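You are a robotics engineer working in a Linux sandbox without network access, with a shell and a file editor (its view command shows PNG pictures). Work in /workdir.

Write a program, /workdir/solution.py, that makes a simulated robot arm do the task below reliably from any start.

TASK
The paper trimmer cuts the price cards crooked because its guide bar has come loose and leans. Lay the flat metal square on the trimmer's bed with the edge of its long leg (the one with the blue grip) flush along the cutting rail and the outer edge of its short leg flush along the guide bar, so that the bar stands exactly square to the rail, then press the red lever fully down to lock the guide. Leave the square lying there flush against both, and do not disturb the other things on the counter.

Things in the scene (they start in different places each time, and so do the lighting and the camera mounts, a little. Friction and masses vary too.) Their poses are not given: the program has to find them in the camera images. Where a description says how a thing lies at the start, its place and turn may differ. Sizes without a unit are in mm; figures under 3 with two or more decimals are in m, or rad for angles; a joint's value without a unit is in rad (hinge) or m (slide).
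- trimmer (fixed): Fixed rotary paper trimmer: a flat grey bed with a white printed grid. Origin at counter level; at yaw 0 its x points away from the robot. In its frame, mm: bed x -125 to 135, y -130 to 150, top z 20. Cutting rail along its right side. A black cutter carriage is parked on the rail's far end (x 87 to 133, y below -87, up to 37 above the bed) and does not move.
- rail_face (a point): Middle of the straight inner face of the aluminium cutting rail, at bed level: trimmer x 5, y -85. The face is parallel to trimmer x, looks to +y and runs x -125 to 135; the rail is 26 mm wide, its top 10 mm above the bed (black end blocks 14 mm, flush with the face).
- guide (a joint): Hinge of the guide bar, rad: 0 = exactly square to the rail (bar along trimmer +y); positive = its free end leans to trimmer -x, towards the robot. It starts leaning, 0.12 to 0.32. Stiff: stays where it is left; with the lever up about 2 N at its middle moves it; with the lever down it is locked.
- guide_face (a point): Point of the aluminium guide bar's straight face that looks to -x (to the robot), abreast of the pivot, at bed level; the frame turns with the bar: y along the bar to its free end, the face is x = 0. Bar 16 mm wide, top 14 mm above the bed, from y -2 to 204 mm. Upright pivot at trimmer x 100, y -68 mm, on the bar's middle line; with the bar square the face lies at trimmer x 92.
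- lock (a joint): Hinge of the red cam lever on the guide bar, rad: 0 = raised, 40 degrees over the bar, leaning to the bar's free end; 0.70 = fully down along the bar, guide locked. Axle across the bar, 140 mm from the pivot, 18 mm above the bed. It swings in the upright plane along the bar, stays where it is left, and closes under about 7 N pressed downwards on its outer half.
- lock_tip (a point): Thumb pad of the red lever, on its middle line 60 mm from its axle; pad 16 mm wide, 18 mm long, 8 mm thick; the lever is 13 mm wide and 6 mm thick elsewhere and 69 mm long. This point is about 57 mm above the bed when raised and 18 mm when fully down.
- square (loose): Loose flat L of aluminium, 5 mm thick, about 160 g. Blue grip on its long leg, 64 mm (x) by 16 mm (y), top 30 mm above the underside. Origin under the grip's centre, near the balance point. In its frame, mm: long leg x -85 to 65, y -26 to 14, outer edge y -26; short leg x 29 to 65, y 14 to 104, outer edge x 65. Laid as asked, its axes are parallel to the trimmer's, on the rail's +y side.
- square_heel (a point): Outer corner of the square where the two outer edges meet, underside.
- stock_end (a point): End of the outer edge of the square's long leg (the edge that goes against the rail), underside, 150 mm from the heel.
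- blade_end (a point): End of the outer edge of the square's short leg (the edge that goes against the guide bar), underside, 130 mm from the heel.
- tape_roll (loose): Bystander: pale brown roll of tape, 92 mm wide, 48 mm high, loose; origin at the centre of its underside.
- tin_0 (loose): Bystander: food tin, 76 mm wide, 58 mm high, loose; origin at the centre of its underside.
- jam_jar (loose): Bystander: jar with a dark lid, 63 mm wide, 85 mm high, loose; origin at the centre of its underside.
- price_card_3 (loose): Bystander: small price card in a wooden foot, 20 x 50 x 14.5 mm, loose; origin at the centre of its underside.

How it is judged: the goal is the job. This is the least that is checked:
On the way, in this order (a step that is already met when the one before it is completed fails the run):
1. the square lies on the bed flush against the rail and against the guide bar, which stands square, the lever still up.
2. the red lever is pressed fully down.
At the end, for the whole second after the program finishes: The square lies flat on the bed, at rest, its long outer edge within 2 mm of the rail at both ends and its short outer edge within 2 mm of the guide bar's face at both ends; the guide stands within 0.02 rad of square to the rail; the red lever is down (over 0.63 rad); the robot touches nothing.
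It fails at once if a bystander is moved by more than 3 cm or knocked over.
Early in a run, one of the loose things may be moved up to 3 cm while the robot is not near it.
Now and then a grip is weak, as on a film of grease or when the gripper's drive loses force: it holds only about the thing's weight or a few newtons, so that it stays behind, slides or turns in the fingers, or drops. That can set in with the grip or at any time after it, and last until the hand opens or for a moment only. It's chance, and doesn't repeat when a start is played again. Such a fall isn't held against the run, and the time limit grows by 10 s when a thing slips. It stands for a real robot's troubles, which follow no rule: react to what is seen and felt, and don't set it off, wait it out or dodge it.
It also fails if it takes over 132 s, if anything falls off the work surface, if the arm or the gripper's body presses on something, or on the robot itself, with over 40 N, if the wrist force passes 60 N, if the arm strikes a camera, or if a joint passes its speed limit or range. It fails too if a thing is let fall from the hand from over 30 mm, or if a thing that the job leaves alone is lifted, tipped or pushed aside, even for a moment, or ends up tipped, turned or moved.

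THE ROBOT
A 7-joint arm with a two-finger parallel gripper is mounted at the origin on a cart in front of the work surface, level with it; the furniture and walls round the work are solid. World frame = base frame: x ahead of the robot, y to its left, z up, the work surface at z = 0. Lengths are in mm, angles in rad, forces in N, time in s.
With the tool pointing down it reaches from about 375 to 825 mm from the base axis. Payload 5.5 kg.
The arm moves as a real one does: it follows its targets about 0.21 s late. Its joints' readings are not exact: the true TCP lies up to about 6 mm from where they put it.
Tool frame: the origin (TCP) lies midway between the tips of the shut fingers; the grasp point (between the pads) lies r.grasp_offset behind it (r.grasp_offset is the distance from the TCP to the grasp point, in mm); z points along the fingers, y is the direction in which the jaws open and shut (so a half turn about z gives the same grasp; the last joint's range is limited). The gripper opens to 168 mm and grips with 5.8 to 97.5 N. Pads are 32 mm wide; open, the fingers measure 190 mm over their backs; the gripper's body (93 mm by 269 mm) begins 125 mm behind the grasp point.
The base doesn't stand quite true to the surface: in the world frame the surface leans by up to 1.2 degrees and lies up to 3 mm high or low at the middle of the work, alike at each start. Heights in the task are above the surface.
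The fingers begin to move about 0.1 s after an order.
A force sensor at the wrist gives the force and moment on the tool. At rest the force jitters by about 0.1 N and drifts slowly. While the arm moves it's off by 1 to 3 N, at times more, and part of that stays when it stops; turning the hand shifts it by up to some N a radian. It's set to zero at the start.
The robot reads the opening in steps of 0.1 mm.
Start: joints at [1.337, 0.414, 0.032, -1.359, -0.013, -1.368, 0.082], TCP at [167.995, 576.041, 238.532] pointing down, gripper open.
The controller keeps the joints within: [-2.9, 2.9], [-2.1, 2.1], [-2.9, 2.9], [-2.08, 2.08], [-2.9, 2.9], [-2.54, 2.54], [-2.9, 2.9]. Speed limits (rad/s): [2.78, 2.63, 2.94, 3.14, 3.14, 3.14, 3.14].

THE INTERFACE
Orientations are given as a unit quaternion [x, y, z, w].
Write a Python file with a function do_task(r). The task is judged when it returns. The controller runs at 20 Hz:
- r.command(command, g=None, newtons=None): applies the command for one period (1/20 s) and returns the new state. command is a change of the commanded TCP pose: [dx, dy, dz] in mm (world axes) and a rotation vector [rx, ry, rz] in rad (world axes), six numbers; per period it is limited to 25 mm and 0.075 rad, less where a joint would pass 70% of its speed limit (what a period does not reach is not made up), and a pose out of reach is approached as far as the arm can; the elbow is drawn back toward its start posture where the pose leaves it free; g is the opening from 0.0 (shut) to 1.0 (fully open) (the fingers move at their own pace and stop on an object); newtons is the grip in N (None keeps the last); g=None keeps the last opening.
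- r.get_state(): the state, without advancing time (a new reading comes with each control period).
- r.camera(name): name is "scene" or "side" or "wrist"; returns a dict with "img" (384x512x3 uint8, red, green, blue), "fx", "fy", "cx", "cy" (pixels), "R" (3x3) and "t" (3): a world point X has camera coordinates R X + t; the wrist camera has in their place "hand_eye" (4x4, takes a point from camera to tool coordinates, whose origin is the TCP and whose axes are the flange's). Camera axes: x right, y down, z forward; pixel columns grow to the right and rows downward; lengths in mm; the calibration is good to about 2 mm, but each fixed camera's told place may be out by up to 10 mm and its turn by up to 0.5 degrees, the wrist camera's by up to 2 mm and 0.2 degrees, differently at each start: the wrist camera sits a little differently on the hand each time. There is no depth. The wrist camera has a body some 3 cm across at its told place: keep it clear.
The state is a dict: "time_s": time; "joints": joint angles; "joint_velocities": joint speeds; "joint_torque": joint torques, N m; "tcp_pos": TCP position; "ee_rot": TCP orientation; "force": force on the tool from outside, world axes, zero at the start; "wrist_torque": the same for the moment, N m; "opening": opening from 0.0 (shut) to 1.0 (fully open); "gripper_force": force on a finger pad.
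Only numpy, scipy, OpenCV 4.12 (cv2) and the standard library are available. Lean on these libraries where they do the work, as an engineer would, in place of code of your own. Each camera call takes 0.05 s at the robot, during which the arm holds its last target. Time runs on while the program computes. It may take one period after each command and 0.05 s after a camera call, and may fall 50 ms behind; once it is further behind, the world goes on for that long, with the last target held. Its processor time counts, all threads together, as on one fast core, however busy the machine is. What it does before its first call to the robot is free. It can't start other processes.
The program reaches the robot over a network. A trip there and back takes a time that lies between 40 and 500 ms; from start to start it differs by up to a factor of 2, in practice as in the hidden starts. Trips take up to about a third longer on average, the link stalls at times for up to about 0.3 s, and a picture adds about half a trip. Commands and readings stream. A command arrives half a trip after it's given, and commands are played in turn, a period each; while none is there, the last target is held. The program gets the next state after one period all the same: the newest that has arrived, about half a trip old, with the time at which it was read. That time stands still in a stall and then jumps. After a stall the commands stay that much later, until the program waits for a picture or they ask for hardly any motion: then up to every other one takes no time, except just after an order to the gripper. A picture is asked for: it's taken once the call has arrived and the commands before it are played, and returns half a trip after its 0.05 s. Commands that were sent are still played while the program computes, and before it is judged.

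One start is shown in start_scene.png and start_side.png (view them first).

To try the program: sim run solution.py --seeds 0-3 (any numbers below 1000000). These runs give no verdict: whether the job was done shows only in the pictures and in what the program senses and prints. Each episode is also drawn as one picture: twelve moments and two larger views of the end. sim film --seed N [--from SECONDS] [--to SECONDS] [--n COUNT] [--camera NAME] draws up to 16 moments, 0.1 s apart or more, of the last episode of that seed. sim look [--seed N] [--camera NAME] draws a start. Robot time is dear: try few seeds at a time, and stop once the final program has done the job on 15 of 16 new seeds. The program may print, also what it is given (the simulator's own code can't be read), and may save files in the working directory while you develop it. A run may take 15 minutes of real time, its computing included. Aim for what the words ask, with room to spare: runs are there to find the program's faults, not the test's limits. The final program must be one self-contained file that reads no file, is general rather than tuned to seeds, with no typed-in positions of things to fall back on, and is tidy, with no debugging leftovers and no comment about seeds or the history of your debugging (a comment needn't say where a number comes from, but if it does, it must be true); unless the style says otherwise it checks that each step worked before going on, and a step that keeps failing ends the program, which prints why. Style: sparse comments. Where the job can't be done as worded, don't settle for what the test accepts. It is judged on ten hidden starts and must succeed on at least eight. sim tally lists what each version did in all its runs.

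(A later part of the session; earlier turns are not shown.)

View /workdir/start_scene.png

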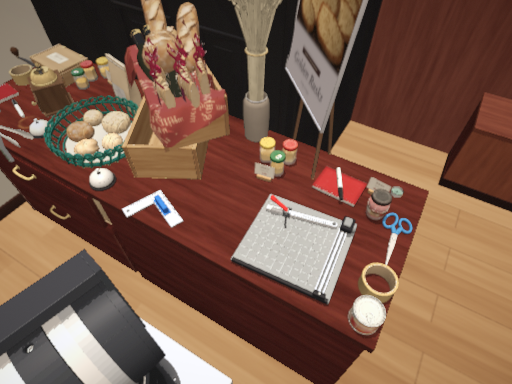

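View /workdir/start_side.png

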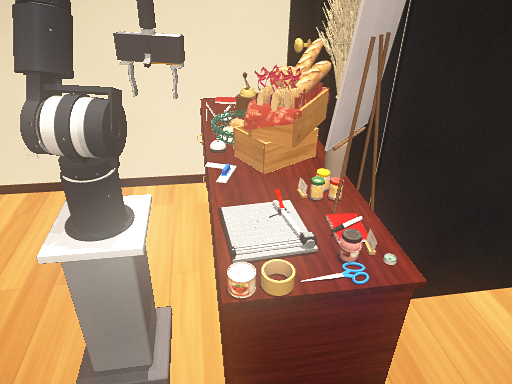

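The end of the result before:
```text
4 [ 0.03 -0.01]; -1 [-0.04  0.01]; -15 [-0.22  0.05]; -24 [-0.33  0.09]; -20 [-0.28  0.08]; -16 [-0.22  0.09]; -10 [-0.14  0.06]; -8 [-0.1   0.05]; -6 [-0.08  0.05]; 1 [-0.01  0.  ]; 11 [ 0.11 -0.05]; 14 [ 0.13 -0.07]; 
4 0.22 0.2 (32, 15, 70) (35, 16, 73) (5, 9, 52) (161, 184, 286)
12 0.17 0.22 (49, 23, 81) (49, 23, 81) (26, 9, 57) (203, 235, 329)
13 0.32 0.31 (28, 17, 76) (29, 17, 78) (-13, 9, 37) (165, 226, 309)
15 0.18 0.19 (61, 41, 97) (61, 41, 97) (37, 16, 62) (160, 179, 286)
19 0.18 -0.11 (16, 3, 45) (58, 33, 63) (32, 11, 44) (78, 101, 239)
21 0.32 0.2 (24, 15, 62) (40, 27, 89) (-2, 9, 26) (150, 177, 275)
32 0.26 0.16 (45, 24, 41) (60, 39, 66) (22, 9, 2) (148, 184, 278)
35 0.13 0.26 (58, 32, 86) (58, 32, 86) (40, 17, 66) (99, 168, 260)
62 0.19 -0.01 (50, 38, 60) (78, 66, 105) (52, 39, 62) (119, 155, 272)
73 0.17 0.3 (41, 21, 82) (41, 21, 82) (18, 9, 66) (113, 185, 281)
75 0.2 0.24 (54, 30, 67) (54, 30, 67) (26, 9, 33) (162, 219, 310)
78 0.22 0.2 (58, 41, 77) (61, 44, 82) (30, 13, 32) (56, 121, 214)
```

```bash
cd /workdir; python3 -c "
import pickle,glob,cv2,numpy as np
D=pickle.load(open(sorted(glob.glob('d/p1_*'))[1],'rb'))
a=D['scene']['img'][0:220,220:440,::-1];b=D['side']['img'][0:220,250:470,::-1]
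cv2.imwrite('m.png',cv2.resize(np.hstack([cv2.convertScaleAbs(a,alpha=1.6),b]),None,fx=4,fy=4,interpolation=cv2.INTER_CUBIC))"
```

View /workdir/m.png

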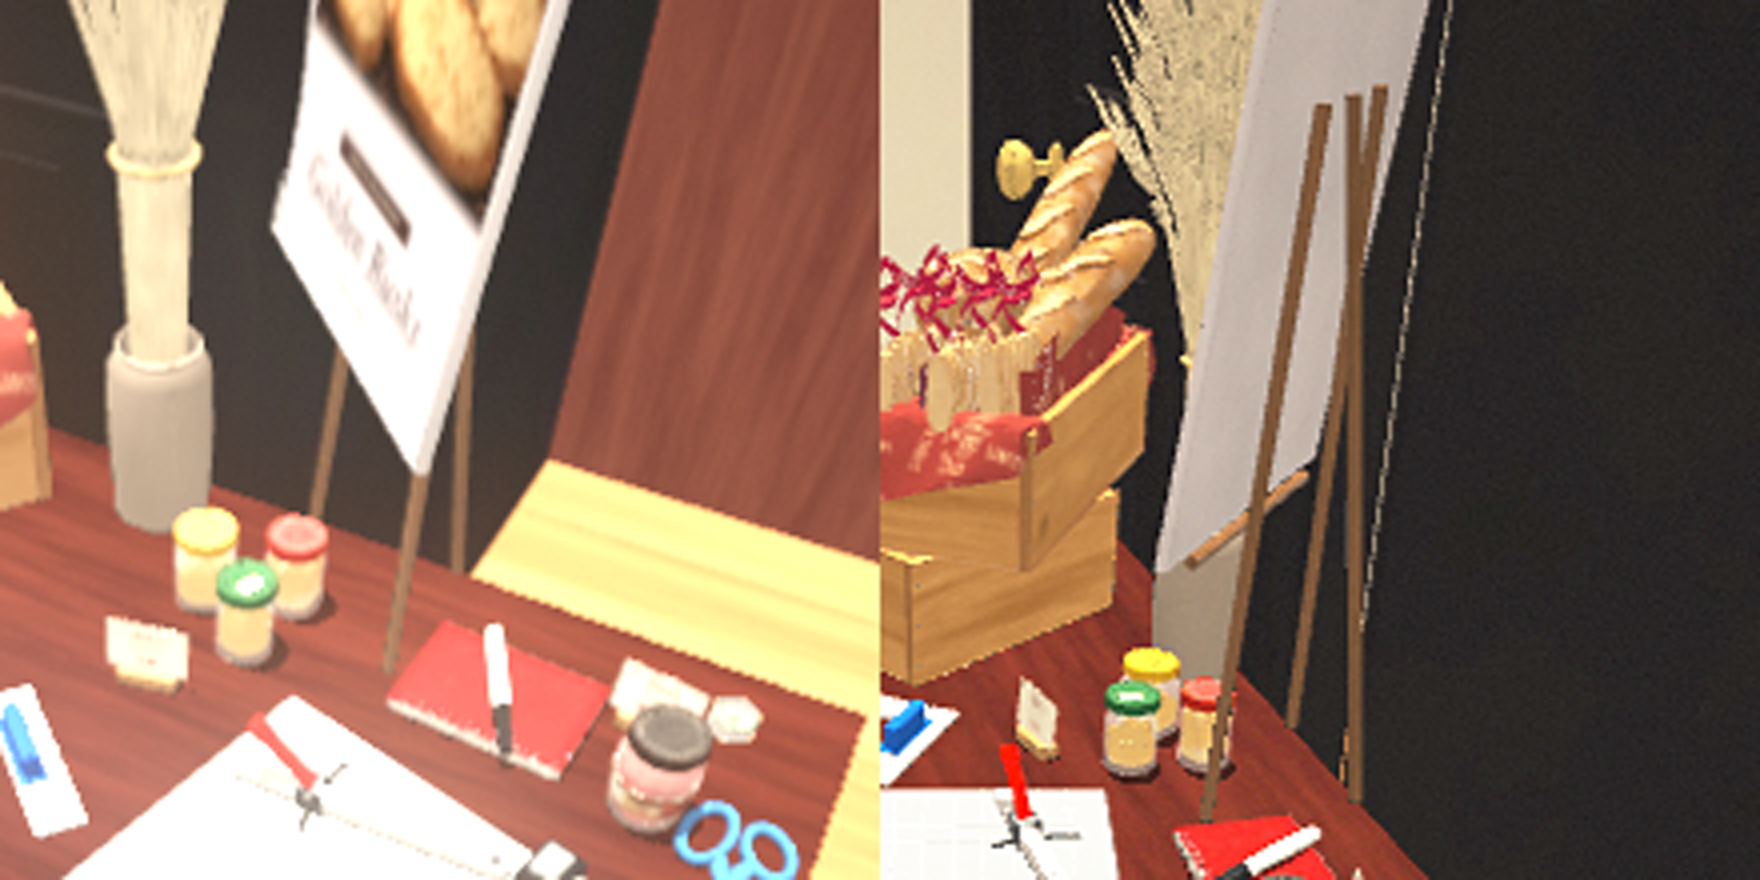

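```bash
cd /workdir; cat > tri.py <<'E'
import pickle,glob,cv2,numpy as np
D=pickle.load(open(sorted(glob.glob('d/p1_*'))[1],'rb'))
P=[]
for n in ['scene','side']:
    c=D[n];K=np.array([[c['fx'],0,c['cx']],[0,c['fy'],c['cy']],[0,0,1]]);P.append(K@np.c_[c['R'],c['t']])
for nm,a,b in [('foot',(388,672),(1206,820)),('near',(420,474),(1160,572)),('far',(273,228),(1313,458)),('up',(565,0),(1240,130))]:
    a=np.array([a[0]/4+220-.4,a[1]/4-.4]);b=np.array([(b[0]-880)/4+250-.4,b[1]/4-.4])
    X=cv2.triangulatePoints(P[0],P[1],a,b)[:,0];X=X/X[3]
    print(nm,X[:3].round(),[((p@X)[:2]/(p@X)[2]-q).round(1) for p,q in zip(P,(a,b))])
E
python3 tri.py
cat >> cl.py <<'E'
print('press')
board=np.float32([[715,-112],[900,130],[950,60],[795,-65]])
for nm,f in [('yaw0',lambda ty:(ty,0)),('yaw0 lean.15',lambda ty:(ty,.15)),('yaw0 lean.25',lambda ty:(ty,.25)),('yaw0 lean.35',lambda ty:(ty,.35)),('-90',lambda ty:(ty-np.pi/2,0)),('-90 .15',lambda ty:(ty-np.pi/2,.15))]:
    o=[]
    for d in D:
        T=hand(np.r_[d[1:3]+rot2(d[3])@[100,133],40],*f(d[3]))
        X=tf(T,np.array([[x,y,z] for x in(-46,46) for y in np.linspace(-135,135,28) for z in(-137,-180,-230)]))
        o.append([*clear(T),min(-cv2.pointPolygonTest(board,(float(x),float(y)),True) for x,y,z in X),ml(T[:3,3],f(d[3])[0]) or 0])
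    print(nm,np.sort(o,0)[:4].T.round(2).tolist())
E
python3 cl.py | sed -n '/press/,$p'
```

```text
foot [782. -64.   5.] [array([-0.1,  0.3]), array([ 0.2, -0.2])]
near [718. -85. 255.] [array([-0.2,  1. ]), array([ 0.4, -0.6])]
far [954. 145. 250.] [array([-0.3,  2. ]), array([ 0.7, -1.3])]
up [ 737. -114.  559.] [array([ 2. , -9.8]), array([-2.1,  5.8])]
press
yaw0 [[-15.0, -9.0, 4.0, 5.0], [35.0, 35.0, 35.0, 35.0], [81.0, 92.0, 94.0, 96.0], [1.81, 4.85, 8.71, 12.59], [0.26, 0.28, 0.29, 0.3]]
yaw0 lean.15 [[-1.0, 6.0, 11.0, 15.0], [28.0, 40.0, 40.0, 40.0], [100.0, 107.0, 108.0, 109.0], [20.19, 25.57, 29.26, 33.58], [0.26, 0.28, 0.29, 0.3]]
yaw0 lean.25 [[8.0, 17.0, 18.0, 21.0], [37.0, 42.0, 42.0, 42.0], [117.0, 118.0, 119.0, 122.0], [34.41, 39.89, 43.54, 47.91], [0.26, 0.28, 0.29, 0.3]]
yaw0 lean.35 [[17.0, 26.0, 27.0, 28.0], [42.0, 42.0, 42.0, 42.0], [130.0, 130.0, 137.0, 139.0], [48.8, 54.32, 57.95, 62.35], [0.26, 0.28, 0.29, 0.3]]
-90 [[23.0, 38.0, 39.0, 40.0], [84.0, 92.0, 100.0, 105.0], [182.0, 186.0, 188.0, 188.0], [-20.75, -20.49, -19.68, -18.48], [0.32, 0.32, 0.32, 0.32]]
-90 .15 [[4.0, 16.0, 17.0, 18.0], [64.0, 69.0, 73.0, 78.0], [154.0, 154.0, 156.0, 160.0], [-25.57, -20.73, -20.72, -19.96], [0.32, 0.32, 0.32, 0.32]]
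```

```bash
cd /workdir; cat > solution.py <<'E'
"""Square the trimmer's guide bar with the metal square, then lock it. Units: mm, rad, N, s."""
import cv2
import numpy as np
from numpy.linalg import inv, norm
from scipy.optimize import least_squares
from scipy.spatial.transform import Rotation

cv2.setNumThreads(1)

DT = 0.05
JAW_SPAN = 168.0
TIP_HALF_WIDTH = 16.0
SHOULDER = np.array([0.0, 0.0, 335.0])
WRIST_TO_TCP = 444.4
MIN_WRIST_REACH = 472.0  # any nearer to the shoulder and the elbow meets its limit
LAST_CLEAR_ROW = 266     # the hand fills the wrist picture below this row

BED_Z = 20.0
RAIL_Y = -85.0
PIVOT = (100.0, -68.0, BED_Z)
SEAT = np.array([27.0, -59.0, BED_Z])  # the square's origin when flush, trimmer frame
LEVER_RAISED = 0.70
GRIP_FORCE = 25.0
FLUSH_TOL = 1.3
ANGLE_TOL = 0.012

STEP, BRIGHT_LINE, DARK_LINE = 0, 1, -1


class Failure(Exception):
    """The job can't go on."""


class Slip(Exception):
    """The square is not in the hand as it should be."""


# ---------------------------------------------------------------- geometry

def pose(p=(0, 0, 0), rotvec=(0, 0, 0)):
    T = np.eye(4)
    T[:3, :3] = Rotation.from_rotvec(rotvec).as_matrix()
    T[:3, 3] = p
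    return T


def planar(x, y, z, yaw=0.0):
    return pose((x, y, z), (0, 0, yaw))


def apply(T, X):
    return np.asarray(X, float) @ T[:3, :3].T + T[:3, 3]


def shifted(T, d):
    return pose(d) @ T


def yaw_of(T):
    return np.arctan2(T[1, 0], T[0, 0])


def tilt_of(T):
    return np.arccos(np.clip(T[2, 2], -1, 1))


def rotvec_between(A, B):
    return Rotation.from_matrix(B[:3, :3] @ A[:3, :3].T).as_rotvec()


def box(xs, ys, zs):
    return np.array([(x, y, z) for x in xs for y in ys for z in zs], float)


def hand_down(p, lean):
    """Tool pointing down at p, jaws along y, its top leaning towards -x."""
    return pose(p, (0, -lean, 0)) @ pose(rotvec=(np.pi, 0, 0))


def best_lean(hand_at, wanted):
    """The largest lean, up to the wanted one, at which hand_at(lean) is within reach."""
    for lean in np.arange(wanted, -0.35, -0.01):
        if norm(apply(hand_at(lean), (0, 0, -WRIST_TO_TCP)) - SHOULDER) > MIN_WRIST_REACH:
            return lean
    raise Failure("a needed pose is too near the base")


def bar_frame(trimmer, angle):
    return trimmer @ planar(*PIVOT, angle)


def lever_frame(trimmer, angle, rise):
    return bar_frame(trimmer, angle) @ pose((0, 140, 18), (rise, 0, 0))


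# ---------------------------------------------------------------- models

def outline(z, kind, segments, spacing=4.0):
    """Rows of (point, outward normal, kind) along anticlockwise segments at height z."""
    rows = []
    for x0, y0, x1, y1 in segments:
        length = np.hypot(x1 - x0, y1 - y0)
        for x, y in np.linspace((x0, y0), (x1, y1), int(length / spacing) + 1):
            rows.append((x, y, z, (y1 - y0) / length, (x0 - x1) / length, 0, kind))
    return np.array(rows)


BED_EDGES = outline(BED_Z, STEP, [(135, -65, 135, 145), (130, 150, -110, 150), (-110, -130, 60, -130)], 6)
BED_LINES = np.vstack([
    outline(BED_Z, BRIGHT_LINE, [(x, -66, x, 135) for x in range(-100, 101, 25)], 12.5),
    outline(BED_Z, BRIGHT_LINE, [(-94, y, 95, y) for y in range(-60, 116, 25)], 12.5),
    outline(BED_Z + 10, DARK_LINE, [(-105, y, 70, y) for y in (-92, -104)], 6)])
SQUARE_EDGES = outline(5, STEP, [(-82, -26, 62, -26), (65, -23, 65, 101), (62, 104, 32, 104),
                                 (29, 101, 29, 22), (-42, 14, -82, 14), (-85, 11, -85, -23)], 3)
BAR_EDGES = outline(14, STEP, [(8, 12, 8, 120), (-8, 120, -8, 12)], 3)
GRIP_AXIS = np.linspace((-26, 0, 20), (26, 0, 20), 9)
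SQUARE_SOLIDS = [box((-88, 68), (-29, 17), (0, 5)), box((26, 68), (14, 107), (0, 5)),
                 box((-35, 35), (-11, 11), (0, 30))]
RAIL_SOLID = box((-125, 135), (-112, RAIL_Y + 3), (BED_Z, BED_Z + 10))
BAR_SOLID = box((-11, 11), (-11, 207), (0, 14))
LEVER_SOLID = box((-12, 12), (125, 210), (0, 65))


# ---------------------------------------------------------------- vision

class View:
    """One picture with its projection; hand is the TCP pose for the wrist camera."""

    def __init__(self, cam, hand=None, opening=0.0):
        K = np.array([[cam["fx"], 0, cam["cx"]], [0, cam["fy"], cam["cy"]], [0, 0, 1]])
        self.hand = hand
        self.P = K @ (np.c_[cam["R"], cam["t"]] if hand is None else inv(hand @ cam["hand_eye"])[:3])
        self.rgb = cam["img"].astype(np.float32)
        red, green, blue = cv2.split(self.rgb)
        self.grey = green
        self.log_grey = np.log(cv2.GaussianBlur(green, (0, 0), 0.8) + 10)
        self.blue = np.clip(((blue - red) / (blue + 20) - 0.15) / 0.15, 0, 1)
        self.red = np.clip(((red - np.maximum(green, blue)) / (red + 60) - 0.25) / 0.15, 0, 1)
        self.clear = np.zeros(green.shape, np.uint8)
        self.clear[4:-4 if hand is None else LAST_CLEAR_ROW, 4:-4] = 1
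        if hand is not None:
            self.clear = self.clear_of(self.finger_solids(opening * JAW_SPAN / 2))

    def finger_solids(self, half):
        return [apply(self.hand, np.vstack([box((-19, 19), (s * (half - 3), s * (half + back)), (z,))
                                            for z, back in part]))
                for s in (-1, 1) for part in (((1, 12), (-45, 17)), ((-45, 17), (-125, 36)))]

    def project(self, X):
        u = apply(self.P, X)
        return u[..., :2] / u[..., 2:]

    def on_plane(self, pixel, z):
        q = np.linalg.solve(self.P @ [[1, 0, 0], [0, 1, 0], [0, 0, z], [0, 0, 1]], [*pixel, 1])
        return q[:2] / q[2]

    def clear_of(self, solids):
        mask = self.clear.copy()
        for X in solids:
            cv2.fillConvexPoly(mask, cv2.convexHull(np.round(self.project(X)).astype(np.int32)), 0)
        return mask


def sample(image, u, how=cv2.INTER_LINEAR):
    """Image values at the pixels u, an (n, m, 2) array."""
    return cv2.remap(image, u.astype(np.float32), None, how)


def match_features(view, T, model, reach, mask):
    """Look along each feature's normal; return the rows found, their pixels and normals."""
    X, N, kind = model[:, :3], model[:, 3:6], model[:, 6:]
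    u = view.project(apply(T, X))
    along = view.project(apply(T, X + np.cross((0, 0, 1), N))) - u
    along /= norm(along, axis=1, keepdims=True)
    normal = along[:, ::-1] * (-1, 1)
    offsets = np.arange(-reach - 2.5, reach + 2.6, 0.25)
    rays = u[:, None] + offsets[:, None] * normal[:, None]
    profile = sum(sample(view.grey, rays + k * along[:, None], cv2.INTER_CUBIC) for k in (-1.5, 0, 1.5)) / 3
    inner, middle, outer = profile[:, :-20], profile[:, 10:-10], profile[:, 20:]
    response = np.where(kind == STEP, profile[:, 6:-14] - profile[:, 14:-6], kind * (middle - (inner + outer) / 2))
    contrast = np.where(kind == STEP, inner - outer, np.minimum(kind * (middle - inner), kind * (middle - outer)))
    response = response / (profile.mean(1, keepdims=True) + 10)
    peak = np.where(contrast > 0.04 * (middle + 10), response, -1).argmax(1)
    rows = np.arange(len(peak))
    i = np.clip(peak, 1, response.shape[1] - 2)
    a, b, c = (response[rows, i + k] for k in (-1, 0, 1))
    visible = sample(mask, u[:, None], cv2.INTER_NEAREST)[:, 0] > 0
    found = visible & (i == peak) & (b > 0.04) & (b >= np.maximum(a, c))
    shift = offsets[10 + i] + 0.125 * (a - c) / np.minimum(a - 2 * b + c, -1e-9)
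    return found, u + shift[:, None] * normal, normal, visible


def fit(view, T, model, sigma, reaches, hidden=()):
    """Refine the pose T; sigma is how far it may be out, per axis of its own frame (0 = fixed).
    Returns the pose, the number of features that agree and their share of those in view."""
    sigma = np.array(sigma, float)
    free = np.flatnonzero(sigma)
    mask = view.clear_of(hidden)

    def moved(x):
        d = np.zeros(6)
        d[free] = x * sigma[free]
        return T @ pose(d[:3], d[3:])

    def misfit(x):
        return ((view.project(apply(moved(x), model[found, :3])) - pixels[found]) * normals[found]).sum(1)

    x = np.zeros(len(free))
    for reach in reaches:
        found, pixels, normals, visible = match_features(view, moved(x), model, reach, mask)
        if found.sum() < 10:
            return T, 0, 0.0
        scale = reach / 5
        x = least_squares(lambda x: np.r_[scale * np.arctan(misfit(x) / scale), x], x, max_nfev=15, ftol=1e-4).x
    agree = int((np.abs(misfit(x)) < 0.7).sum())
    return moved(x), agree, agree / visible.sum()


def find_trimmer(view):
    """Rough pose of the trimmer: the best place for a pale rectangle of its size."""
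    cell, origin, half = 4.0, np.array([200.0, -600.0]), 58
    grid = [[cell, 0, origin[0]], [0, cell, origin[1]], [0, 0, BED_Z], [0, 0, 1]]
    top = cv2.warpPerspective(view.rgb, view.P @ grid, (190, 300), flags=cv2.WARP_INVERSE_MAP | cv2.INTER_LINEAR)
    red, green, blue = cv2.split(top)
    pale = np.clip((np.minimum(green, blue) / (red + 1) - 0.62) / 0.15, 0, 1) * np.clip((green - 50) / 40, 0, 1)
    best = (0.5, None)
    for yaw in np.arange(-0.75, 0.76, 0.03):
        corners = apply(planar(0, 0, 0, yaw), box((-125, 135), (-130, 150), (0,)))[[0, 1, 3, 2], :2]
        inside = np.zeros((2 * half + 1, 2 * half + 1), np.float32)
        cv2.fillConvexPoly(inside, np.round((corners / cell + half) * 16).astype(np.int32), 1, shift=4)
        ring = cv2.dilate(inside, np.ones((7, 7))) - inside
        response = cv2.filter2D(pale, -1, inside / inside.sum() - ring / ring.sum(), borderType=cv2.BORDER_CONSTANT)
        _, score, _, at = cv2.minMaxLoc(response)
        if score > best[0]:
            best = (score, planar(*(origin + cell * np.array(at)), 0, yaw))
    return best[1]


def edge_score(view, inner, outer):
    """How well each row of world points inside and outside an outline fits a bright shape."""
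    a, b = view.project(inner), view.project(outer)
    contrast = np.clip(sample(view.log_grey, a) - sample(view.log_grey, b), -0.1, 0.25) / 0.25
    return (contrast * sample(view.clear, a, cv2.INTER_NEAREST) * sample(view.clear, b, cv2.INTER_NEAREST)).mean(1)


def over_bed(trimmer, point):
    x, y, _ = apply(inv(trimmer), point)
    return -125 < x < 135 and -130 < y < 150


def find_square(view, trimmer):
    """Rough pose of the square: its outline is tried round each blue patch of the grip's size."""
    count, _, stats, centres = cv2.connectedComponentsWithStats((view.blue > 0.5) * view.clear)
    edges = SQUARE_EDGES[::3]
    shifts = box(range(-6, 7, 3), range(-6, 7, 3), (0,))[:, None]
    best = (0.9, None)
    for k in 1 + np.argsort(-stats[1:count, cv2.CC_STAT_AREA])[:3]:
        if stats[k, cv2.CC_STAT_AREA] < 40:
            break
        level = trimmer[2, 3]
        if over_bed(trimmer, (*view.on_plane(centres[k], level + 25), level)):
            level += BED_Z
        base = pose((*view.on_plane(centres[k], level + 16), level))
        base[:3, :3] = trimmer[:3, :3]
        for yaw in np.arange(-np.pi, np.pi, 0.05):
            T = base @ planar(0, 0, 0, yaw)
            blue = sample(view.blue, view.project(apply(T, GRIP_AXIS + shifts))).mean(1)
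            if blue.max() < 0.5:
                continue
            score = blue / 2 + edge_score(view, *(apply(T, edges[:, :3] + s * edges[:, 3:6] + shifts) for s in (-3, 3)))
            if score.max() > best[0]:
                best = (score.max(), T @ pose(shifts[score.argmax(), 0]))
    return best[1]


def measure_guide(view, trimmer):
    """Angle of the guide bar, or None."""
    angles = np.arange(-0.15, 0.45, 0.005)
    sides = [np.array([apply(bar_frame(trimmer, a), BAR_EDGES[:, :3] + s * BAR_EDGES[:, 3:6]) for a in angles])
             for s in (-2, 2)]
    lever = np.linspace((0, 15, 3), (0, 60, 3), 10)
    red = np.max([sample(view.red, view.project([apply(lever_frame(trimmer, a, rise), lever) for a in angles])).mean(1)
                  for rise in (0, LEVER_RAISED)], axis=0)
    start = angles[(edge_score(view, *sides) + red / 2).argmax()]
    bar, agree, _ = fit(view, bar_frame(trimmer, start), BAR_EDGES, (0, 0, 0, 0, 0, 0.05), (2.5, 1.5))
    return yaw_of(inv(trimmer) @ bar) if agree >= 20 else None


def measure_lever(view, trimmer, guide):
    """How far the red lever stands above the bar, from where its red end is seen."""
    rises = np.arange(-0.05, 0.8, 0.01)
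    inner, outer = ([apply(lever_frame(trimmer, guide, rise), box((-4, 0, 4), ys, (4,))) for rise in rises]
                    for ys in ((65, 67), (71, 73)))
    redness = view.rgb[..., 0] - view.rgb[..., 1]
    score = sample(redness, view.project(inner)).mean(1) - sample(redness, view.project(outer)).mean(1)
    return rises[score.argmax()]


def gaps(trimmer, guide, square):
    """Gaps at the ends of the long edge to the rail and of the short edge to the bar."""
    stock, heel, blade = apply(square, [(-85, -26, 0), (65, -26, 0), (65, 104, 0)])
    return np.r_[apply(inv(trimmer), [stock, heel])[:, 1] - RAIL_Y,
                 -8 - apply(inv(bar_frame(trimmer, guide)), [heel, blade])[:, 0]]


# ---------------------------------------------------------------- arm

class Arm:
    def __init__(self, r):
        self.r = r
        self.state = r.get_state()
        self.target = self.measured()

    def measured(self):
        return pose(self.state["tcp_pos"], Rotation.from_quat(self.state["ee_rot"]).as_rotvec())

    def opening(self):
        return self.state["opening"] * JAW_SPAN

    def send(self, T, opening=None):
        change = np.r_[T[:3, 3] - self.target[:3, 3], rotvec_between(self.target, T)]
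        self.state = self.r.command(change, None if opening is None else opening / JAW_SPAN, GRIP_FORCE)
        self.target = T

    def rest(self, seconds=0.45):
        """Hold still until the readings are from that long after the last motion."""
        for _ in range(round(seconds / DT)):
            self.send(self.target)

    def force_at_rest(self):
        self.rest(0.7)
        readings = []
        for _ in range(4):
            self.send(self.target)
            readings.append(self.state["force"])
        return np.mean(readings, axis=0)

    def follow(self, path, stop=None):
        """Play the poses in turn; returns False if stop() ended it early."""
        for T in path:
            self.send(T)
            if stop is not None and stop():
                return False
        return True

    def move(self, goal, speed=220.0, stop=None):
        start = self.target
        shift, turn = goal[:3, 3] - start[:3, 3], rotvec_between(start, goal)
        seconds = max(norm(shift) / speed, norm(turn) / 0.7, 0.09 * np.sqrt(norm(shift)), 0.2)
        shares = (1 - np.cos(np.linspace(0, np.pi, int(seconds / DT) + 2)[1:])) / 2
        turned = start.copy()
        turned[:3, 3] = 0
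        return self.follow((pose(start[:3, 3] + s * shift, s * turn) @ turned for s in shares), stop)

    def pushed(self, limit):
        """A stop condition: the force has changed by more than the limit."""
        zero = self.state["force"]
        return lambda: norm(self.state["force"] - zero) > limit

    def touch(self, direction, travel, force=5.0, speed=3.0):
        """Creep until the force is felt, then ease off to a light touch; False if nothing is met."""
        zero = self.force_at_rest()
        start, origin = self.target, self.state["tcp_pos"]
        depths = np.r_[np.arange(0, travel, speed * DT), np.full(14, travel)]
        history = []

        def felt():
            history.append(((self.state["tcp_pos"] - origin) @ direction, (zero - self.state["force"]) @ direction))
            return len(history) > 2 and min(f for _, f in history[-2:]) > force

        if self.follow((shifted(start, d * direction) for d in depths), felt):
            return False
        self.move(shifted(start, history[-2][0] * direction))
        return True

    def set_jaws(self, opening):
        self.send(self.target, opening)
        readings = []
        for _ in range(60):
            self.send(self.target)
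            readings.append(self.opening())
            if abs(readings[-1] - opening) < 1 or (len(readings) > 20 and np.ptp(readings[-8:]) < 0.3):
                break

    def picture(self):
        self.rest()
        cam = self.r.camera("wrist")
        self.send(self.target)
        hand = self.measured()
        if norm(hand[:3, 3] - self.target[:3, 3]) > 4:
            self.target = hand
        return View(cam, hand, self.state["opening"])


# ---------------------------------------------------------------- the job

class Job:
    def __init__(self, r):
        self.r = r
        self.arm = Arm(r)
        self.trimmer = None
        self.guide = None
        self.square = None
        self.held = None  # pose of the square in the tool frame

    def say(self, text):
        print(f"{self.arm.state['time_s']:5.1f} s  {text}")

    def look_at(self, frame, aim, distance):
        """Take a wrist picture, hand open, with the aim (given in the frame) in its clear part."""
        level = planar(*apply(frame, aim), yaw_of(frame))

        def hand_at(lean):
            return level @ hand_down((0, 0, 0), lean) @ pose((0.06 * distance - 76, -13, 238 - distance))

        self.arm.send(self.arm.target, JAW_SPAN)
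        self.arm.move(hand_at(best_lean(hand_at, 0.1)), 260)
        return self.arm.picture()

    def trimmer_solids(self):
        bar = bar_frame(self.trimmer, self.guide)
        return [apply(self.trimmer, RAIL_SOLID), apply(bar, BAR_SOLID), apply(bar, LEVER_SOLID)]

    def update_trimmer(self, view, square=None):
        """Refit the trimmer and its guide from near by, which cancels the arm's own errors."""
        hidden = self.trimmer_solids()[1:] + ([] if square is None else [apply(square, X) for X in SQUARE_SOLIDS])
        T, _, _ = fit(view, self.trimmer, np.vstack([BED_EDGES, BED_LINES]), (4, 4, 2, 0, 0, 0.004), (6, 3), hidden)
        T, agree, _ = fit(view, T, BED_LINES, (2, 2, 2, 0.002, 0.002, 0.004), (2, 1.5), hidden)
        if agree >= 40:
            self.trimmer = T
        guide = measure_guide(view, self.trimmer)
        if guide is not None:
            self.guide = guide
        return agree >= 40 and guide is not None

    def survey(self):
        for name in ("scene", "side", "scene"):
            view = View(self.r.camera(name))
            self.trimmer = find_trimmer(view)
            self.square = None if self.trimmer is None else find_square(view, self.trimmer)
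            if self.square is not None:
                break
        else:
            raise Failure("the fixed cameras do not show both the trimmer and the square")
        for distance in (420, 450, 390):
            view = self.look_at(self.trimmer, (15, 10, BED_Z), distance)
            rough = find_trimmer(view)
            T, _, _ = fit(view, self.trimmer if rough is None else rough, BED_EDGES, (20, 20, 5, 0, 0, 0.1), (12, 6, 3))
            T, agree, share = fit(view, T, BED_LINES, (5, 5, 5, 0.02, 0.02, 0.02), (5, 3, 1.5))
            self.guide = measure_guide(view, T)
            if agree >= 100 and self.guide is not None:
                self.trimmer = T
                self.say(f"trimmer found, guide at {self.guide:.3f} rad")
                return
        raise Failure("the wrist camera can't make out the trimmer")

    def measure_square(self, view):
        """Pose of the loose square in a wrist picture, or None."""
        rough = find_square(view, self.trimmer)
        if rough is None:
            return None
        on_bed = over_bed(self.trimmer, rough[:3, 3])
        hidden = []
        if on_bed:
            self.update_trimmer(view, rough)
            hidden = self.trimmer_solids()
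        local = inv(self.trimmer) @ rough
        level = self.trimmer @ planar(*local[:2, 3], BED_Z * on_bed, yaw_of(local))
        flat, agree, share = fit(view, level, SQUARE_EDGES, (8, 8, 0 if on_bed else 2, 0, 0, 0.1), (6, 3, 2), hidden)
        if share < 0.75:
            tilted, more, _ = fit(view, rough, SQUARE_EDGES, (8, 8, 10, 0.15, 0.15, 0.1), (9, 6, 3, 2), hidden)
            if more > 1.2 * agree:
                flat, agree = tilted, more
        return flat if agree >= 35 else None

    def locate_square(self):
        for distance, fixed_camera in ((350, None), (450, None), (380, "scene"), (380, "side")):
            if fixed_camera:
                rough = find_square(View(self.r.camera(fixed_camera)), self.trimmer)
                self.square = self.square if rough is None else rough
            frame = self.square.copy()
            turn = yaw_of(inv(self.trimmer) @ frame)
            if not -0.6 < turn < 1.8:
                frame[:3, :3] = self.trimmer[:3, :3]
            found = self.measure_square(self.look_at(frame, (0, 45, 5), distance))
            if found is not None:
                self.square = found
                return
        raise Failure("the square can't be found")

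    def is_seated(self):
        local = inv(self.trimmer) @ self.square
        if norm(local[:3, 3] - SEAT) > 10:
            return False
        gap = gaps(self.trimmer, self.guide, self.square)
        self.say(f"gaps to the rail {gap[:2].round(1)}, to the bar {gap[2:].round(1)} mm, guide {self.guide:.3f} rad")
        return np.abs(gap).max() < FLUSH_TOL and abs(self.guide) < ANGLE_TOL and tilt_of(local) < 0.03

    def staging(self, height):
        """Where the square is laid before it is slid home: just clear of the rail and the bar."""
        return self.trimmer @ pose(SEAT + (-7 - 120 * np.tan(max(self.guide, 0)), 4, height))

    def grasp(self):
        """Grip the square with the hand leaning back, which keeps it away from tall things behind."""
        arm = self.arm

        def grip(lean):
            return hand_down((-8, 0, 12 + TIP_HALF_WIDTH * abs(np.sin(lean))), lean)

        lean = min(best_lean(lambda a: place @ grip(a), 0.28) for place in (self.square, self.staging(0)))
        goal = self.square @ grip(lean)
        arm.send(arm.target, 40)
        arm.move(shifted(goal, (0, 0, 45)))
        arm.rest(0.2)
        if not arm.move(goal, 45, arm.pushed(10)):
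            raise Slip("the fingers met something on the way down")
        arm.set_jaws(0)
        if abs(arm.opening() - 16) > 3:
            raise Slip("the fingers did not close on the grip")
        self.held = inv(arm.measured()) @ self.square
        self.held[1, 3] = 0

    def carry_to(self, place, speed):
        """Bring the held square to a pose, tipping it in the air where the reach calls for that."""
        def hand_at(tip):
            return place @ pose((0, 0, 70 * abs(tip)), (0, -tip, 0)) @ inv(self.held)

        arm = self.arm
        bumped = arm.pushed(14)
        goal = hand_at(best_lean(hand_at, 0) if place[2, 3] - self.trimmer[2, 3] > BED_Z + 15 else 0)
        if not arm.move(goal, speed, lambda: bumped() or arm.opening() < 10):
            raise Slip("the square was lost or bumped on the way")

    def check_held(self, view):
        expected = view.hand @ self.held
        seen, agree, share = fit(view, expected, SQUARE_EDGES, (4, 4, 3, 0, 0, 0.02), (6, 3, 2))
        slip = (inv(expected) @ seen)[:3, 3]
        if agree < 35 or share < 0.5 or self.arm.opening() < 10 or norm(slip) > 6:
            raise Slip("the square has slipped in the fingers")
        self.held = inv(view.hand) @ seen

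    def bring_to_bed(self):
        local = inv(self.trimmer) @ self.square
        x, y, z = local[:3, 3]
        at_hand = norm(local[:3, 3] - SEAT) < 60 and y < -40 and abs(yaw_of(local)) < 0.15 and tilt_of(local) < 0.03
        if at_hand:
            self.carry_to(self.square @ pose((0, 0, 4)), 40)
        else:
            height = BED_Z + 25
            self.carry_to(self.trimmer @ planar(x, y, height, yaw_of(local)), 60)
            self.check_held(self.arm.picture())
            lane = min(14 - 204 * np.sin(self.guide), 0)  # passes the lever on the robot's side
            self.carry_to(self.trimmer @ planar(lane, min(y, 130), height), 130)
            self.carry_to(self.trimmer @ planar(lane, SEAT[1] + 10, height), 130)
        self.carry_to(self.staging(6), 50)
        view = self.arm.picture()
        self.check_held(view)
        self.update_trimmer(view, view.hand @ self.held)

    def slide_home(self):
        arm = self.arm
        ahead, left, up = self.trimmer[:3, :3].T
        arm.move(self.staging(3) @ inv(self.held))
        if not arm.touch(-up, 9):
            raise Slip("the bed was not felt")
        arm.move(shifted(arm.target, 1.0 * up))
        if not arm.touch(-left, 9):
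            raise Slip("the rail was not felt")
        arm.move(shifted(arm.target, 0.6 * left))
        to_go = SEAT[0] - apply(inv(self.trimmer), (arm.target @ self.held)[:3, 3])[0]
        if not arm.move(shifted(arm.target, (to_go - 3) * ahead), 18, arm.pushed(14)):
            raise Slip("the square jammed on its way to the bar")
        if not arm.touch(ahead, 9, force=7):
            raise Slip("the bar's stop was not felt")
        if not arm.touch(-left, 4, speed=1.5):
            raise Slip("the rail was not felt")
        arm.move(shifted(arm.target, -1.0 * up))
        arm.rest(0.3)

    def let_go(self):
        arm = self.arm
        if self.held is not None:
            self.square = arm.target @ self.held
        self.held = None
        arm.set_jaws(36)
        arm.move(shifted(arm.target, (0, 0, 60)))

    def put_down(self):
        """After a slip: if the square is still between the fingers, lower it before they open."""
        arm = self.arm
        arm.rest(0.6)
        arm.target, commanded = arm.measured(), arm.target
        goal, arm.target = arm.target, commanded
        arm.move(goal)
        if self.held is None or arm.opening() < 10:
            return
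        at = (arm.target @ self.held)[:3, 3]
        height = apply(inv(self.trimmer), at)[2] - BED_Z * over_bed(self.trimmer, at)
        arm.touch(-self.trimmer[:3, 2], max(height, 0) + 2, force=8, speed=12)

    def seat_square(self):
        for _ in range(5):
            self.locate_square()
            if self.is_seated():
                return
            if self.guide < -ANGLE_TOL:
                raise Failure("the guide leans away from the square")
            try:
                self.grasp()
                self.bring_to_bed()
                self.slide_home()
            except Slip as trouble:
                self.say(f"{trouble}; trying again")
                self.put_down()
            self.let_go()
        self.locate_square()
        if not self.is_seated():
            raise Failure("the square could not be laid flush")

    def press_lever(self):
        """Press along the lever's arc with the near edge of the shut fingertips.
        The hand leans back and to the rail's side, away from tall things round the trimmer."""
        arm = self.arm
        bar = bar_frame(self.trimmer, self.guide)

        def hand_at(rise, lean, lift=0.0):
            pad = apply(lever_frame(self.trimmer, self.guide, rise), (0, 61, 4))
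            edge = apply(inv(bar), pad) + (0, -8 * rise, lift)
            return bar @ pose(edge, (0.2, 0, 0)) @ hand_down((0, 0, 0), lean) @ pose((TIP_HALF_WIDTH - 1, 0, 0))

        lean = best_lean(lambda a: hand_at(0, a), 0.22)
        arm.send(arm.target, 0)
        arm.move(hand_at(LEVER_RAISED, lean, 40))
        arm.set_jaws(0)
        arm.move(hand_at(LEVER_RAISED, lean, 8), 60)
        zero = arm.force_at_rest()
        path = [hand_at(LEVER_RAISED, lean, lift) for lift in np.linspace(8, 0, 10)]
        path += [hand_at(rise, lean) for rise in np.linspace(LEVER_RAISED, 0.1, 50)]
        path += [hand_at(rise, lean) for rise in np.linspace(0.1, 0, 25)]
        path += [hand_at(0, lean, lift) for lift in np.r_[np.linspace(0, -7, 45), np.full(12, -7)]]
        arm.follow(path, lambda: arm.state["force"][2] - zero[2] > 20)
        arm.move(shifted(arm.target, 70 * bar[:3, 2]), 100)

    def lock_guide(self):
        for _ in range(3):
            self.press_lever()
            view = self.look_at(self.trimmer, (35, -5, BED_Z), 350)
            found = self.measure_square(view)
            self.square = self.square if found is None else found
            rise = measure_lever(view, self.trimmer, self.guide)
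            self.say(f"lever {rise:.2f} rad above the bar")
            if rise < 0.06:
                return
        raise Failure("the lever does not go down")

    def run(self):
        self.survey()
        self.seat_square()
        self.lock_guide()
        if abs(self.guide) > 0.02:
            raise Failure("the guide was locked out of square")
        if not self.is_seated():
            self.seat_square()
        self.say("done")


def do_task(r):
    job = Job(r)
    try:
        job.run()
    except Failure as why:
        job.say(f"giving up: {why}")
E
cat > t2.py <<'E'
import pickle,time
from solution import *
np.set_printoptions(precision=3,suppress=True)
L,S=pickle.load(open('d/p2.pkl','rb'))
def V(i):
    n,c,s=L[i]
    return View(c) if n!='wrist' else View(c,pose(s['tcp_pos'],Rotation.from_quat(s['ee_rot']).as_rotvec()),s['opening'])
def pp(T): return None if T is None else (T[:3,3],Rotation.from_matrix(T[:3,:3]).as_euler('xyz'))
for i in (0,3,4):
    t=time.process_time();T=find_trimmer(V(i));print(pp(T),time.process_time()-t)
    if T is not None: print('  ',pp(find_square(V(i),T)),time.process_time()-t)
T0=find_trimmer(V(0));out=[]
for i in (1,2,5,6,7,8,9):
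    t=time.process_time();v=V(i);print(i,pp(find_trimmer(v)))
    T,a,s=fit(v,T0,BED_EDGES,(20,20,5,0,0,.1),(12,6,3));T,a,s=fit(v,T,BED_LINES,(5,5,5,.02,.02,.02),(5,3,1.5));g=measure_guide(v,T)
    print('  ',pp(T),a,s,g,g and measure_lever(v,T,g),time.process_time()-t)
    if i==1: T1=T;g1=g
    j=Job.__new__(Job);j.trimmer=T1;j.guide=g1;print('   sq',pp(j.measure_square(v)))
    out.append((v.rgb[...,::-1]*(.5+.5*v.clear[...,None])).astype(np.uint8))
cv2.imwrite('m.png',np.vstack([np.hstack(out[:3]),np.hstack(out[4:7])]))
E
python3 t2.py
```

View /workdir/m.png

```text
(array([548., -40.,   0.]), array([0.  , 0.  , 0.24])) 0.268836536
   (array([464.222, 187.658,   0.   ]), array([0.   , 0.   , 0.898])) 0.33204135299999993
(array([548., -40.,   0.]), array([0.  , 0.  , 0.24])) 0.22908836199999993
   (array([484.175, 179.674,   0.   ]), array([0.   , 0.   , 0.898])) 0.29667093899999997
(array([548., -64.,   0.]), array([0.  , 0.  , 0.21])) 0.251480398
   (array([486.352, 164.067,   0.   ]), array([0.   , 0.   , 0.918])) 0.37043038100000003
1 (array([544., -44.,   0.]), array([0.  , 0.  , 0.21]))
   (array([540.465, -45.648,  -0.921]), array([-0.007,  0.003,  0.218])) 298 0.9141104294478528 0.18000000000000024 0.6400000000000001 0.2899191569999999
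   sq (array([487.867, 177.281,   2.624]), array([0.034, 0.094, 0.913]))
2 (array([540., -44.,   0.]), array([0.  , 0.  , 0.21]))
   (array([539.042, -45.123,  -3.144]), array([-0.006,  0.005,  0.219])) 209 0.8600823045267489 0.18010339518395166 0.6500000000000001 0.2529533690000001
   sq None
5 (array([540., -44.,   0.]), array([0.  , 0.  , 0.21]))
   (array([540.43 , -45.016,  -3.638]), array([-0.009,  0.004,  0.22 ])) 151 0.8342541436464088 0.1819285398751701 0.6400000000000001 0.2802232149999999
   sq None
6 (array([544., -56.,   0.]), array([0.  , 0.  , 0.24]))
   (array([540.388, -45.529,  -3.057]), array([-0.009,  0.003,  0.221])) 119 0.7777777777777778 0.18652081164807396 -0.05 0.2896400840000002
   sq None
7 (array([544., -44.,   0.]), array([0.  , 0.  , 0.21]))
   (array([541.457, -43.132,  -3.136]), array([-0.006,  0.002,  0.221])) 116 0.8721804511278195 0.183231340460653 0.09000000000000001 0.30323169299999986
   sq None
8 None
   (array([541.383, -42.19 ,   0.004]), array([0.   , 0.   , 0.221])) 0 0.0 None None 0.2762702319999999
   sq None
9 None
   (array([542.04 , -42.419,   0.011]), array([0.   , 0.   , 0.221])) 0 0.0 None None 0.27873554099999964
   sq None
```

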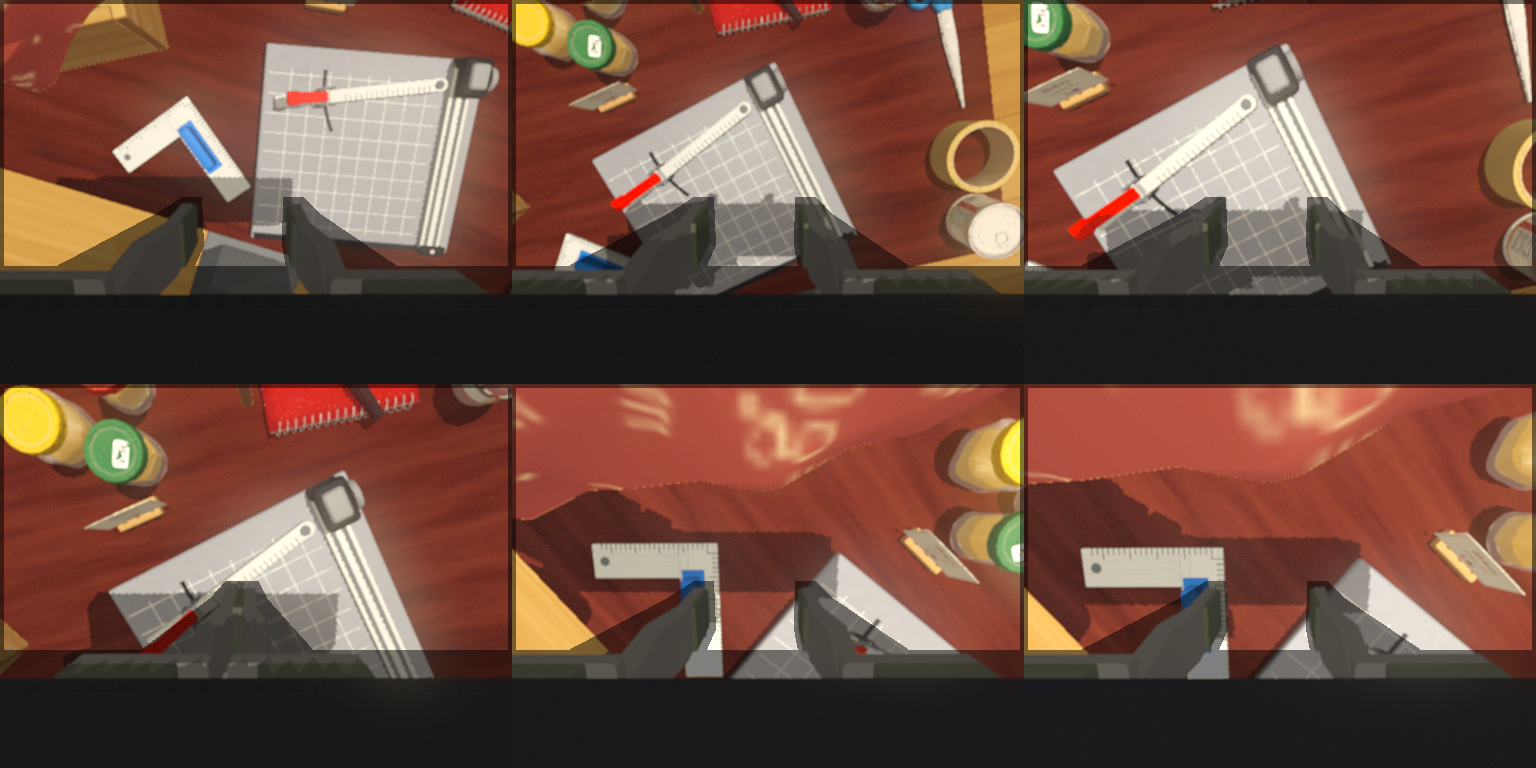

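```bash
cd /workdir; cat > t3.py <<'E'
exec(open('t2.py').read().split('for i in (0,3,4)')[0])
v=V(1);T1=pose((540.465,-45.648,-0.921),(-.007,.003,.218))
r=find_square(v,T1);print(pp(r))
T,a,s=fit(v,r,SQUARE_EDGES,(8,8,2,0,0,.1),(6,3,2));print(pp(T),a,s)
f,px,n,vis=match_features(v,T,SQUARE_EDGES,3,v.clear);print(np.where(f,((px-v.project(apply(T,SQUARE_EDGES[:,:3])))*n).sum(1),9).round(1))
T,a,s=fit(v,r,SQUARE_EDGES,(8,8,20,0,0,.1),(6,3,2));print(pp(T),a,s)
f,px,n,vis=match_features(v,T,SQUARE_EDGES,3,v.clear);print(np.where(f,((px-v.project(apply(T,SQUARE_EDGES[:,:3])))*n).sum(1),9).round(1))
B=bar_frame(T1,.18);f,px,n,vis=match_features(v,B,BAR_EDGES,3,v.clear);print(np.where(f,((px-v.project(apply(B,BAR_EDGES[:,:3])))*n).sum(1),9).round(1))
E
python3 t3.py
```

```text
(array([486.146, 174.662,  -0.9  ]), array([-0.003,  0.007,  0.876]))
(array([487.527, 176.882,   0.641]), array([-0.003,  0.007,  0.903])) 114 0.7354838709677419
[-0.2 -0.   0.  -0.1 -0.2 -0.1  0.1  0.2  0.2  0.1  0.2  0.3  0.3  0.
  0.1  0.2  0.   0.   0.1  0.2 -0.   0.1  0.2  0.  -0.   0.1  0.1 -0.1
 -0.   0.1 -0.1 -0.   0.1  0.  -0.   0.1  0.2  0.   0.1  0.1 -0.1  0.1
  0.2  0.   0.1  0.  -0.   0.2  0.1 -0.   0.2  0.2  0.   0.1  0.2 -0.
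  0.  -0.2 -0.1 -0.  -0.1 -0.1  0.   0.2 -0.  -0.   0.1 -0.2 -0.2 -0.
  0.  -0.1 -0.1  0.   0.   0.1  0.1  0.2  0.   0.1  0.2  0.1 -0.   0.1
  0.2 -0.  -0.1  0.1  0.2  0.2 -0.1  0.5  0.6  0.5  0.7  0.5  0.5  0.7
  0.5  0.6  0.7  0.5  1.2  1.4  1.5  1.5  1.4  1.4  1.4  1.5  1.5  1.3
  1.4  1.5  1.4  1.3  1.4  1.5  1.4  1.2  1.3  1.4  1.2  1.3  1.4  1.4
  1.1  1.2  1.3  0.7  0.9  1.1  0.8  0.9  1.   0.9  0.9  1.   1.   0.8
  0.9  1.   0.9 -0.1  0.   0.1  0.1 -0.1 -0.1  0.   0.1 -0.  -0.1 -0.1
  0. ]
(array([487.561, 176.577,   2.36 ]), array([-0.003,  0.007,  0.904])) 115 0.7419354838709677
[-0.4 -0.2 -0.1 -0.  -0.2 -0.2  0.   0.2  0.3  0.2  0.1  0.2  0.3  0.1
  0.   0.1  0.1  0.   0.1  0.2  0.   0.   0.1  0.2 -0.1  0.   0.2 -0.1
 -0.   0.1 -0.1 -0.   0.1  0.1  0.   0.1  0.2  0.1  0.1  0.1 -0.   0.2
  0.3  0.1  0.2  0.   0.   0.3  0.1 -0.1  0.1  0.2 -0.1  0.1  0.  -0.1
 -0.  -0.3 -0.2 -0.1 -0.3 -0.2  0.   0.2 -0.1 -0.  -0.  -0.3 -0.1 -0.
 -0.2 -0.1 -0.  -0.1 -0.1  0.1  0.2  0.  -0.   0.2  0.2 -0.1 -0.   0.2
  0.2 -0.1  0.   0.2  0.1  0.  -0.   0.1  0.2  0.1  0.3  0.1  0.2  0.3
  0.1  0.3  0.2  0.1  1.   1.3  1.3  1.4  1.5  1.3  1.3  1.4  1.5  1.3
  1.3  1.3  1.4  1.2  1.2  1.4  1.4  1.2  1.2  1.3  1.2  1.2  1.3  1.3
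  1.2  1.2  1.2  0.7  0.8  0.9  0.8  0.9  0.9  0.7  0.8  1.   0.8  0.7
  0.9  1.   0.8 -0.5 -0.3 -0.2 -0.2 -0.4 -0.4 -0.3 -0.3 -0.4 -0.5 -0.4
 -0.3]
[-0.2 -0.1 -0.3 -0.4 -0.2 -0.1 -0.3 -0.4 -0.3 -0.3 -0.4 -0.4 -0.2 -0.1
 -0.  -0.1 -0.9  9.  -1.  -0.8 -0.5 -0.4 -0.5 -0.5 -0.5 -0.7 -0.6 -0.5
 -0.3 -0.4 -0.7 -0.6 -0.6 -0.9 -0.9 -0.5 -0.4 -0.1 -0.2 -0.2 -0.1 -0.
 -0.1 -0.3 -0.2 -0.2 -0.5 -0.8 -0.5 -0.4 -0.2 -0.3 -0.3 -0.2 -0.1 -0.4
 -0.5 -0.3 -0.2 -0.4 -0.4 -0.2 -0.2 -0.5 -0.6 -0.4 -0.2 -0.3 -0.5 -0.3
 -0.2 -0.4 -0.6 -0.6]
```

```bash
cd /workdir; cat > t3.py <<'E'
exec(open('t2.py').read().split('for i in (0,3,4)')[0])
T1=pose((540.465,-45.648,-0.921),(-.007,.003,.218))
def rep(v,T,E):
    f,px,n,vis=match_features(v,T,E,3,v.clear);r=((px-v.project(apply(T,E[:,:3])))*n).sum(1)
    k=np.r_[0,np.cumsum(np.abs(np.diff(E[:,3:6],axis=0)).sum(1)>0)]
    return np.array([np.median(r[f&(k==j)]) if (f&(k==j)).any() else 9 for j in range(k.max()+1)])
r=pose((487.5,176.8,0),(-.003,.007,.903))
for i in (1,8,9):
  for gm in (1,2.2):
    v=V(i);v.grey=(255*(v.grey/255)**gm).astype(np.float32)
    T,a,s=fit(v,r,SQUARE_EDGES,(8,8,5,0,0,.1),(6,3,2));print(i,gm,pp(T),a,s,rep(v,T,SQUARE_EDGES))
v=V(1);cv2.imwrite('m.png',cv2.resize(v.rgb[85:215,100:260,::-1].astype(np.uint8),None,fx=8,fy=8,interpolation=cv2.INTER_NEAREST))
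E
python3 t3.py
```

View /workdir/m.png

```text
1 1 (array([487.537, 176.724,   1.729]), array([0.   , 0.007, 0.905])) 114 0.7354838709677419 [ 0.065 -0.018  0.192  1.307  0.867 -0.208]
1 2.2 (array([486.75 , 177.306,  -1.742]), array([0.   , 0.007, 0.905])) 152 0.9806451612903225 [ 0.071  0.052  0.021  0.56   0.274 -0.274]
8 1 (array([489.269, 179.78 ,  -1.313]), array([0.   , 0.007, 0.907])) 92 0.773109243697479 [-0.04   0.054 -0.053  0.873  9.     9.   ]
8 2.2 (array([488.008, 179.661,  -3.907]), array([0.   , 0.007, 0.907])) 119 1.0 [-0.053  0.049 -0.076  0.083  9.     9.   ]
9 1 (array([489.627, 179.714,  -1.824]), array([0.   , 0.007, 0.905])) 70 0.7216494845360825 [-0.048  0.035 -0.042  1.062  9.     9.   ]
9 2.2 (array([488.57 , 179.589,  -3.68 ]), array([0.   , 0.007, 0.906])) 96 1.0 [-0.089  0.119 -0.162  0.284  9.     9.   ]
```

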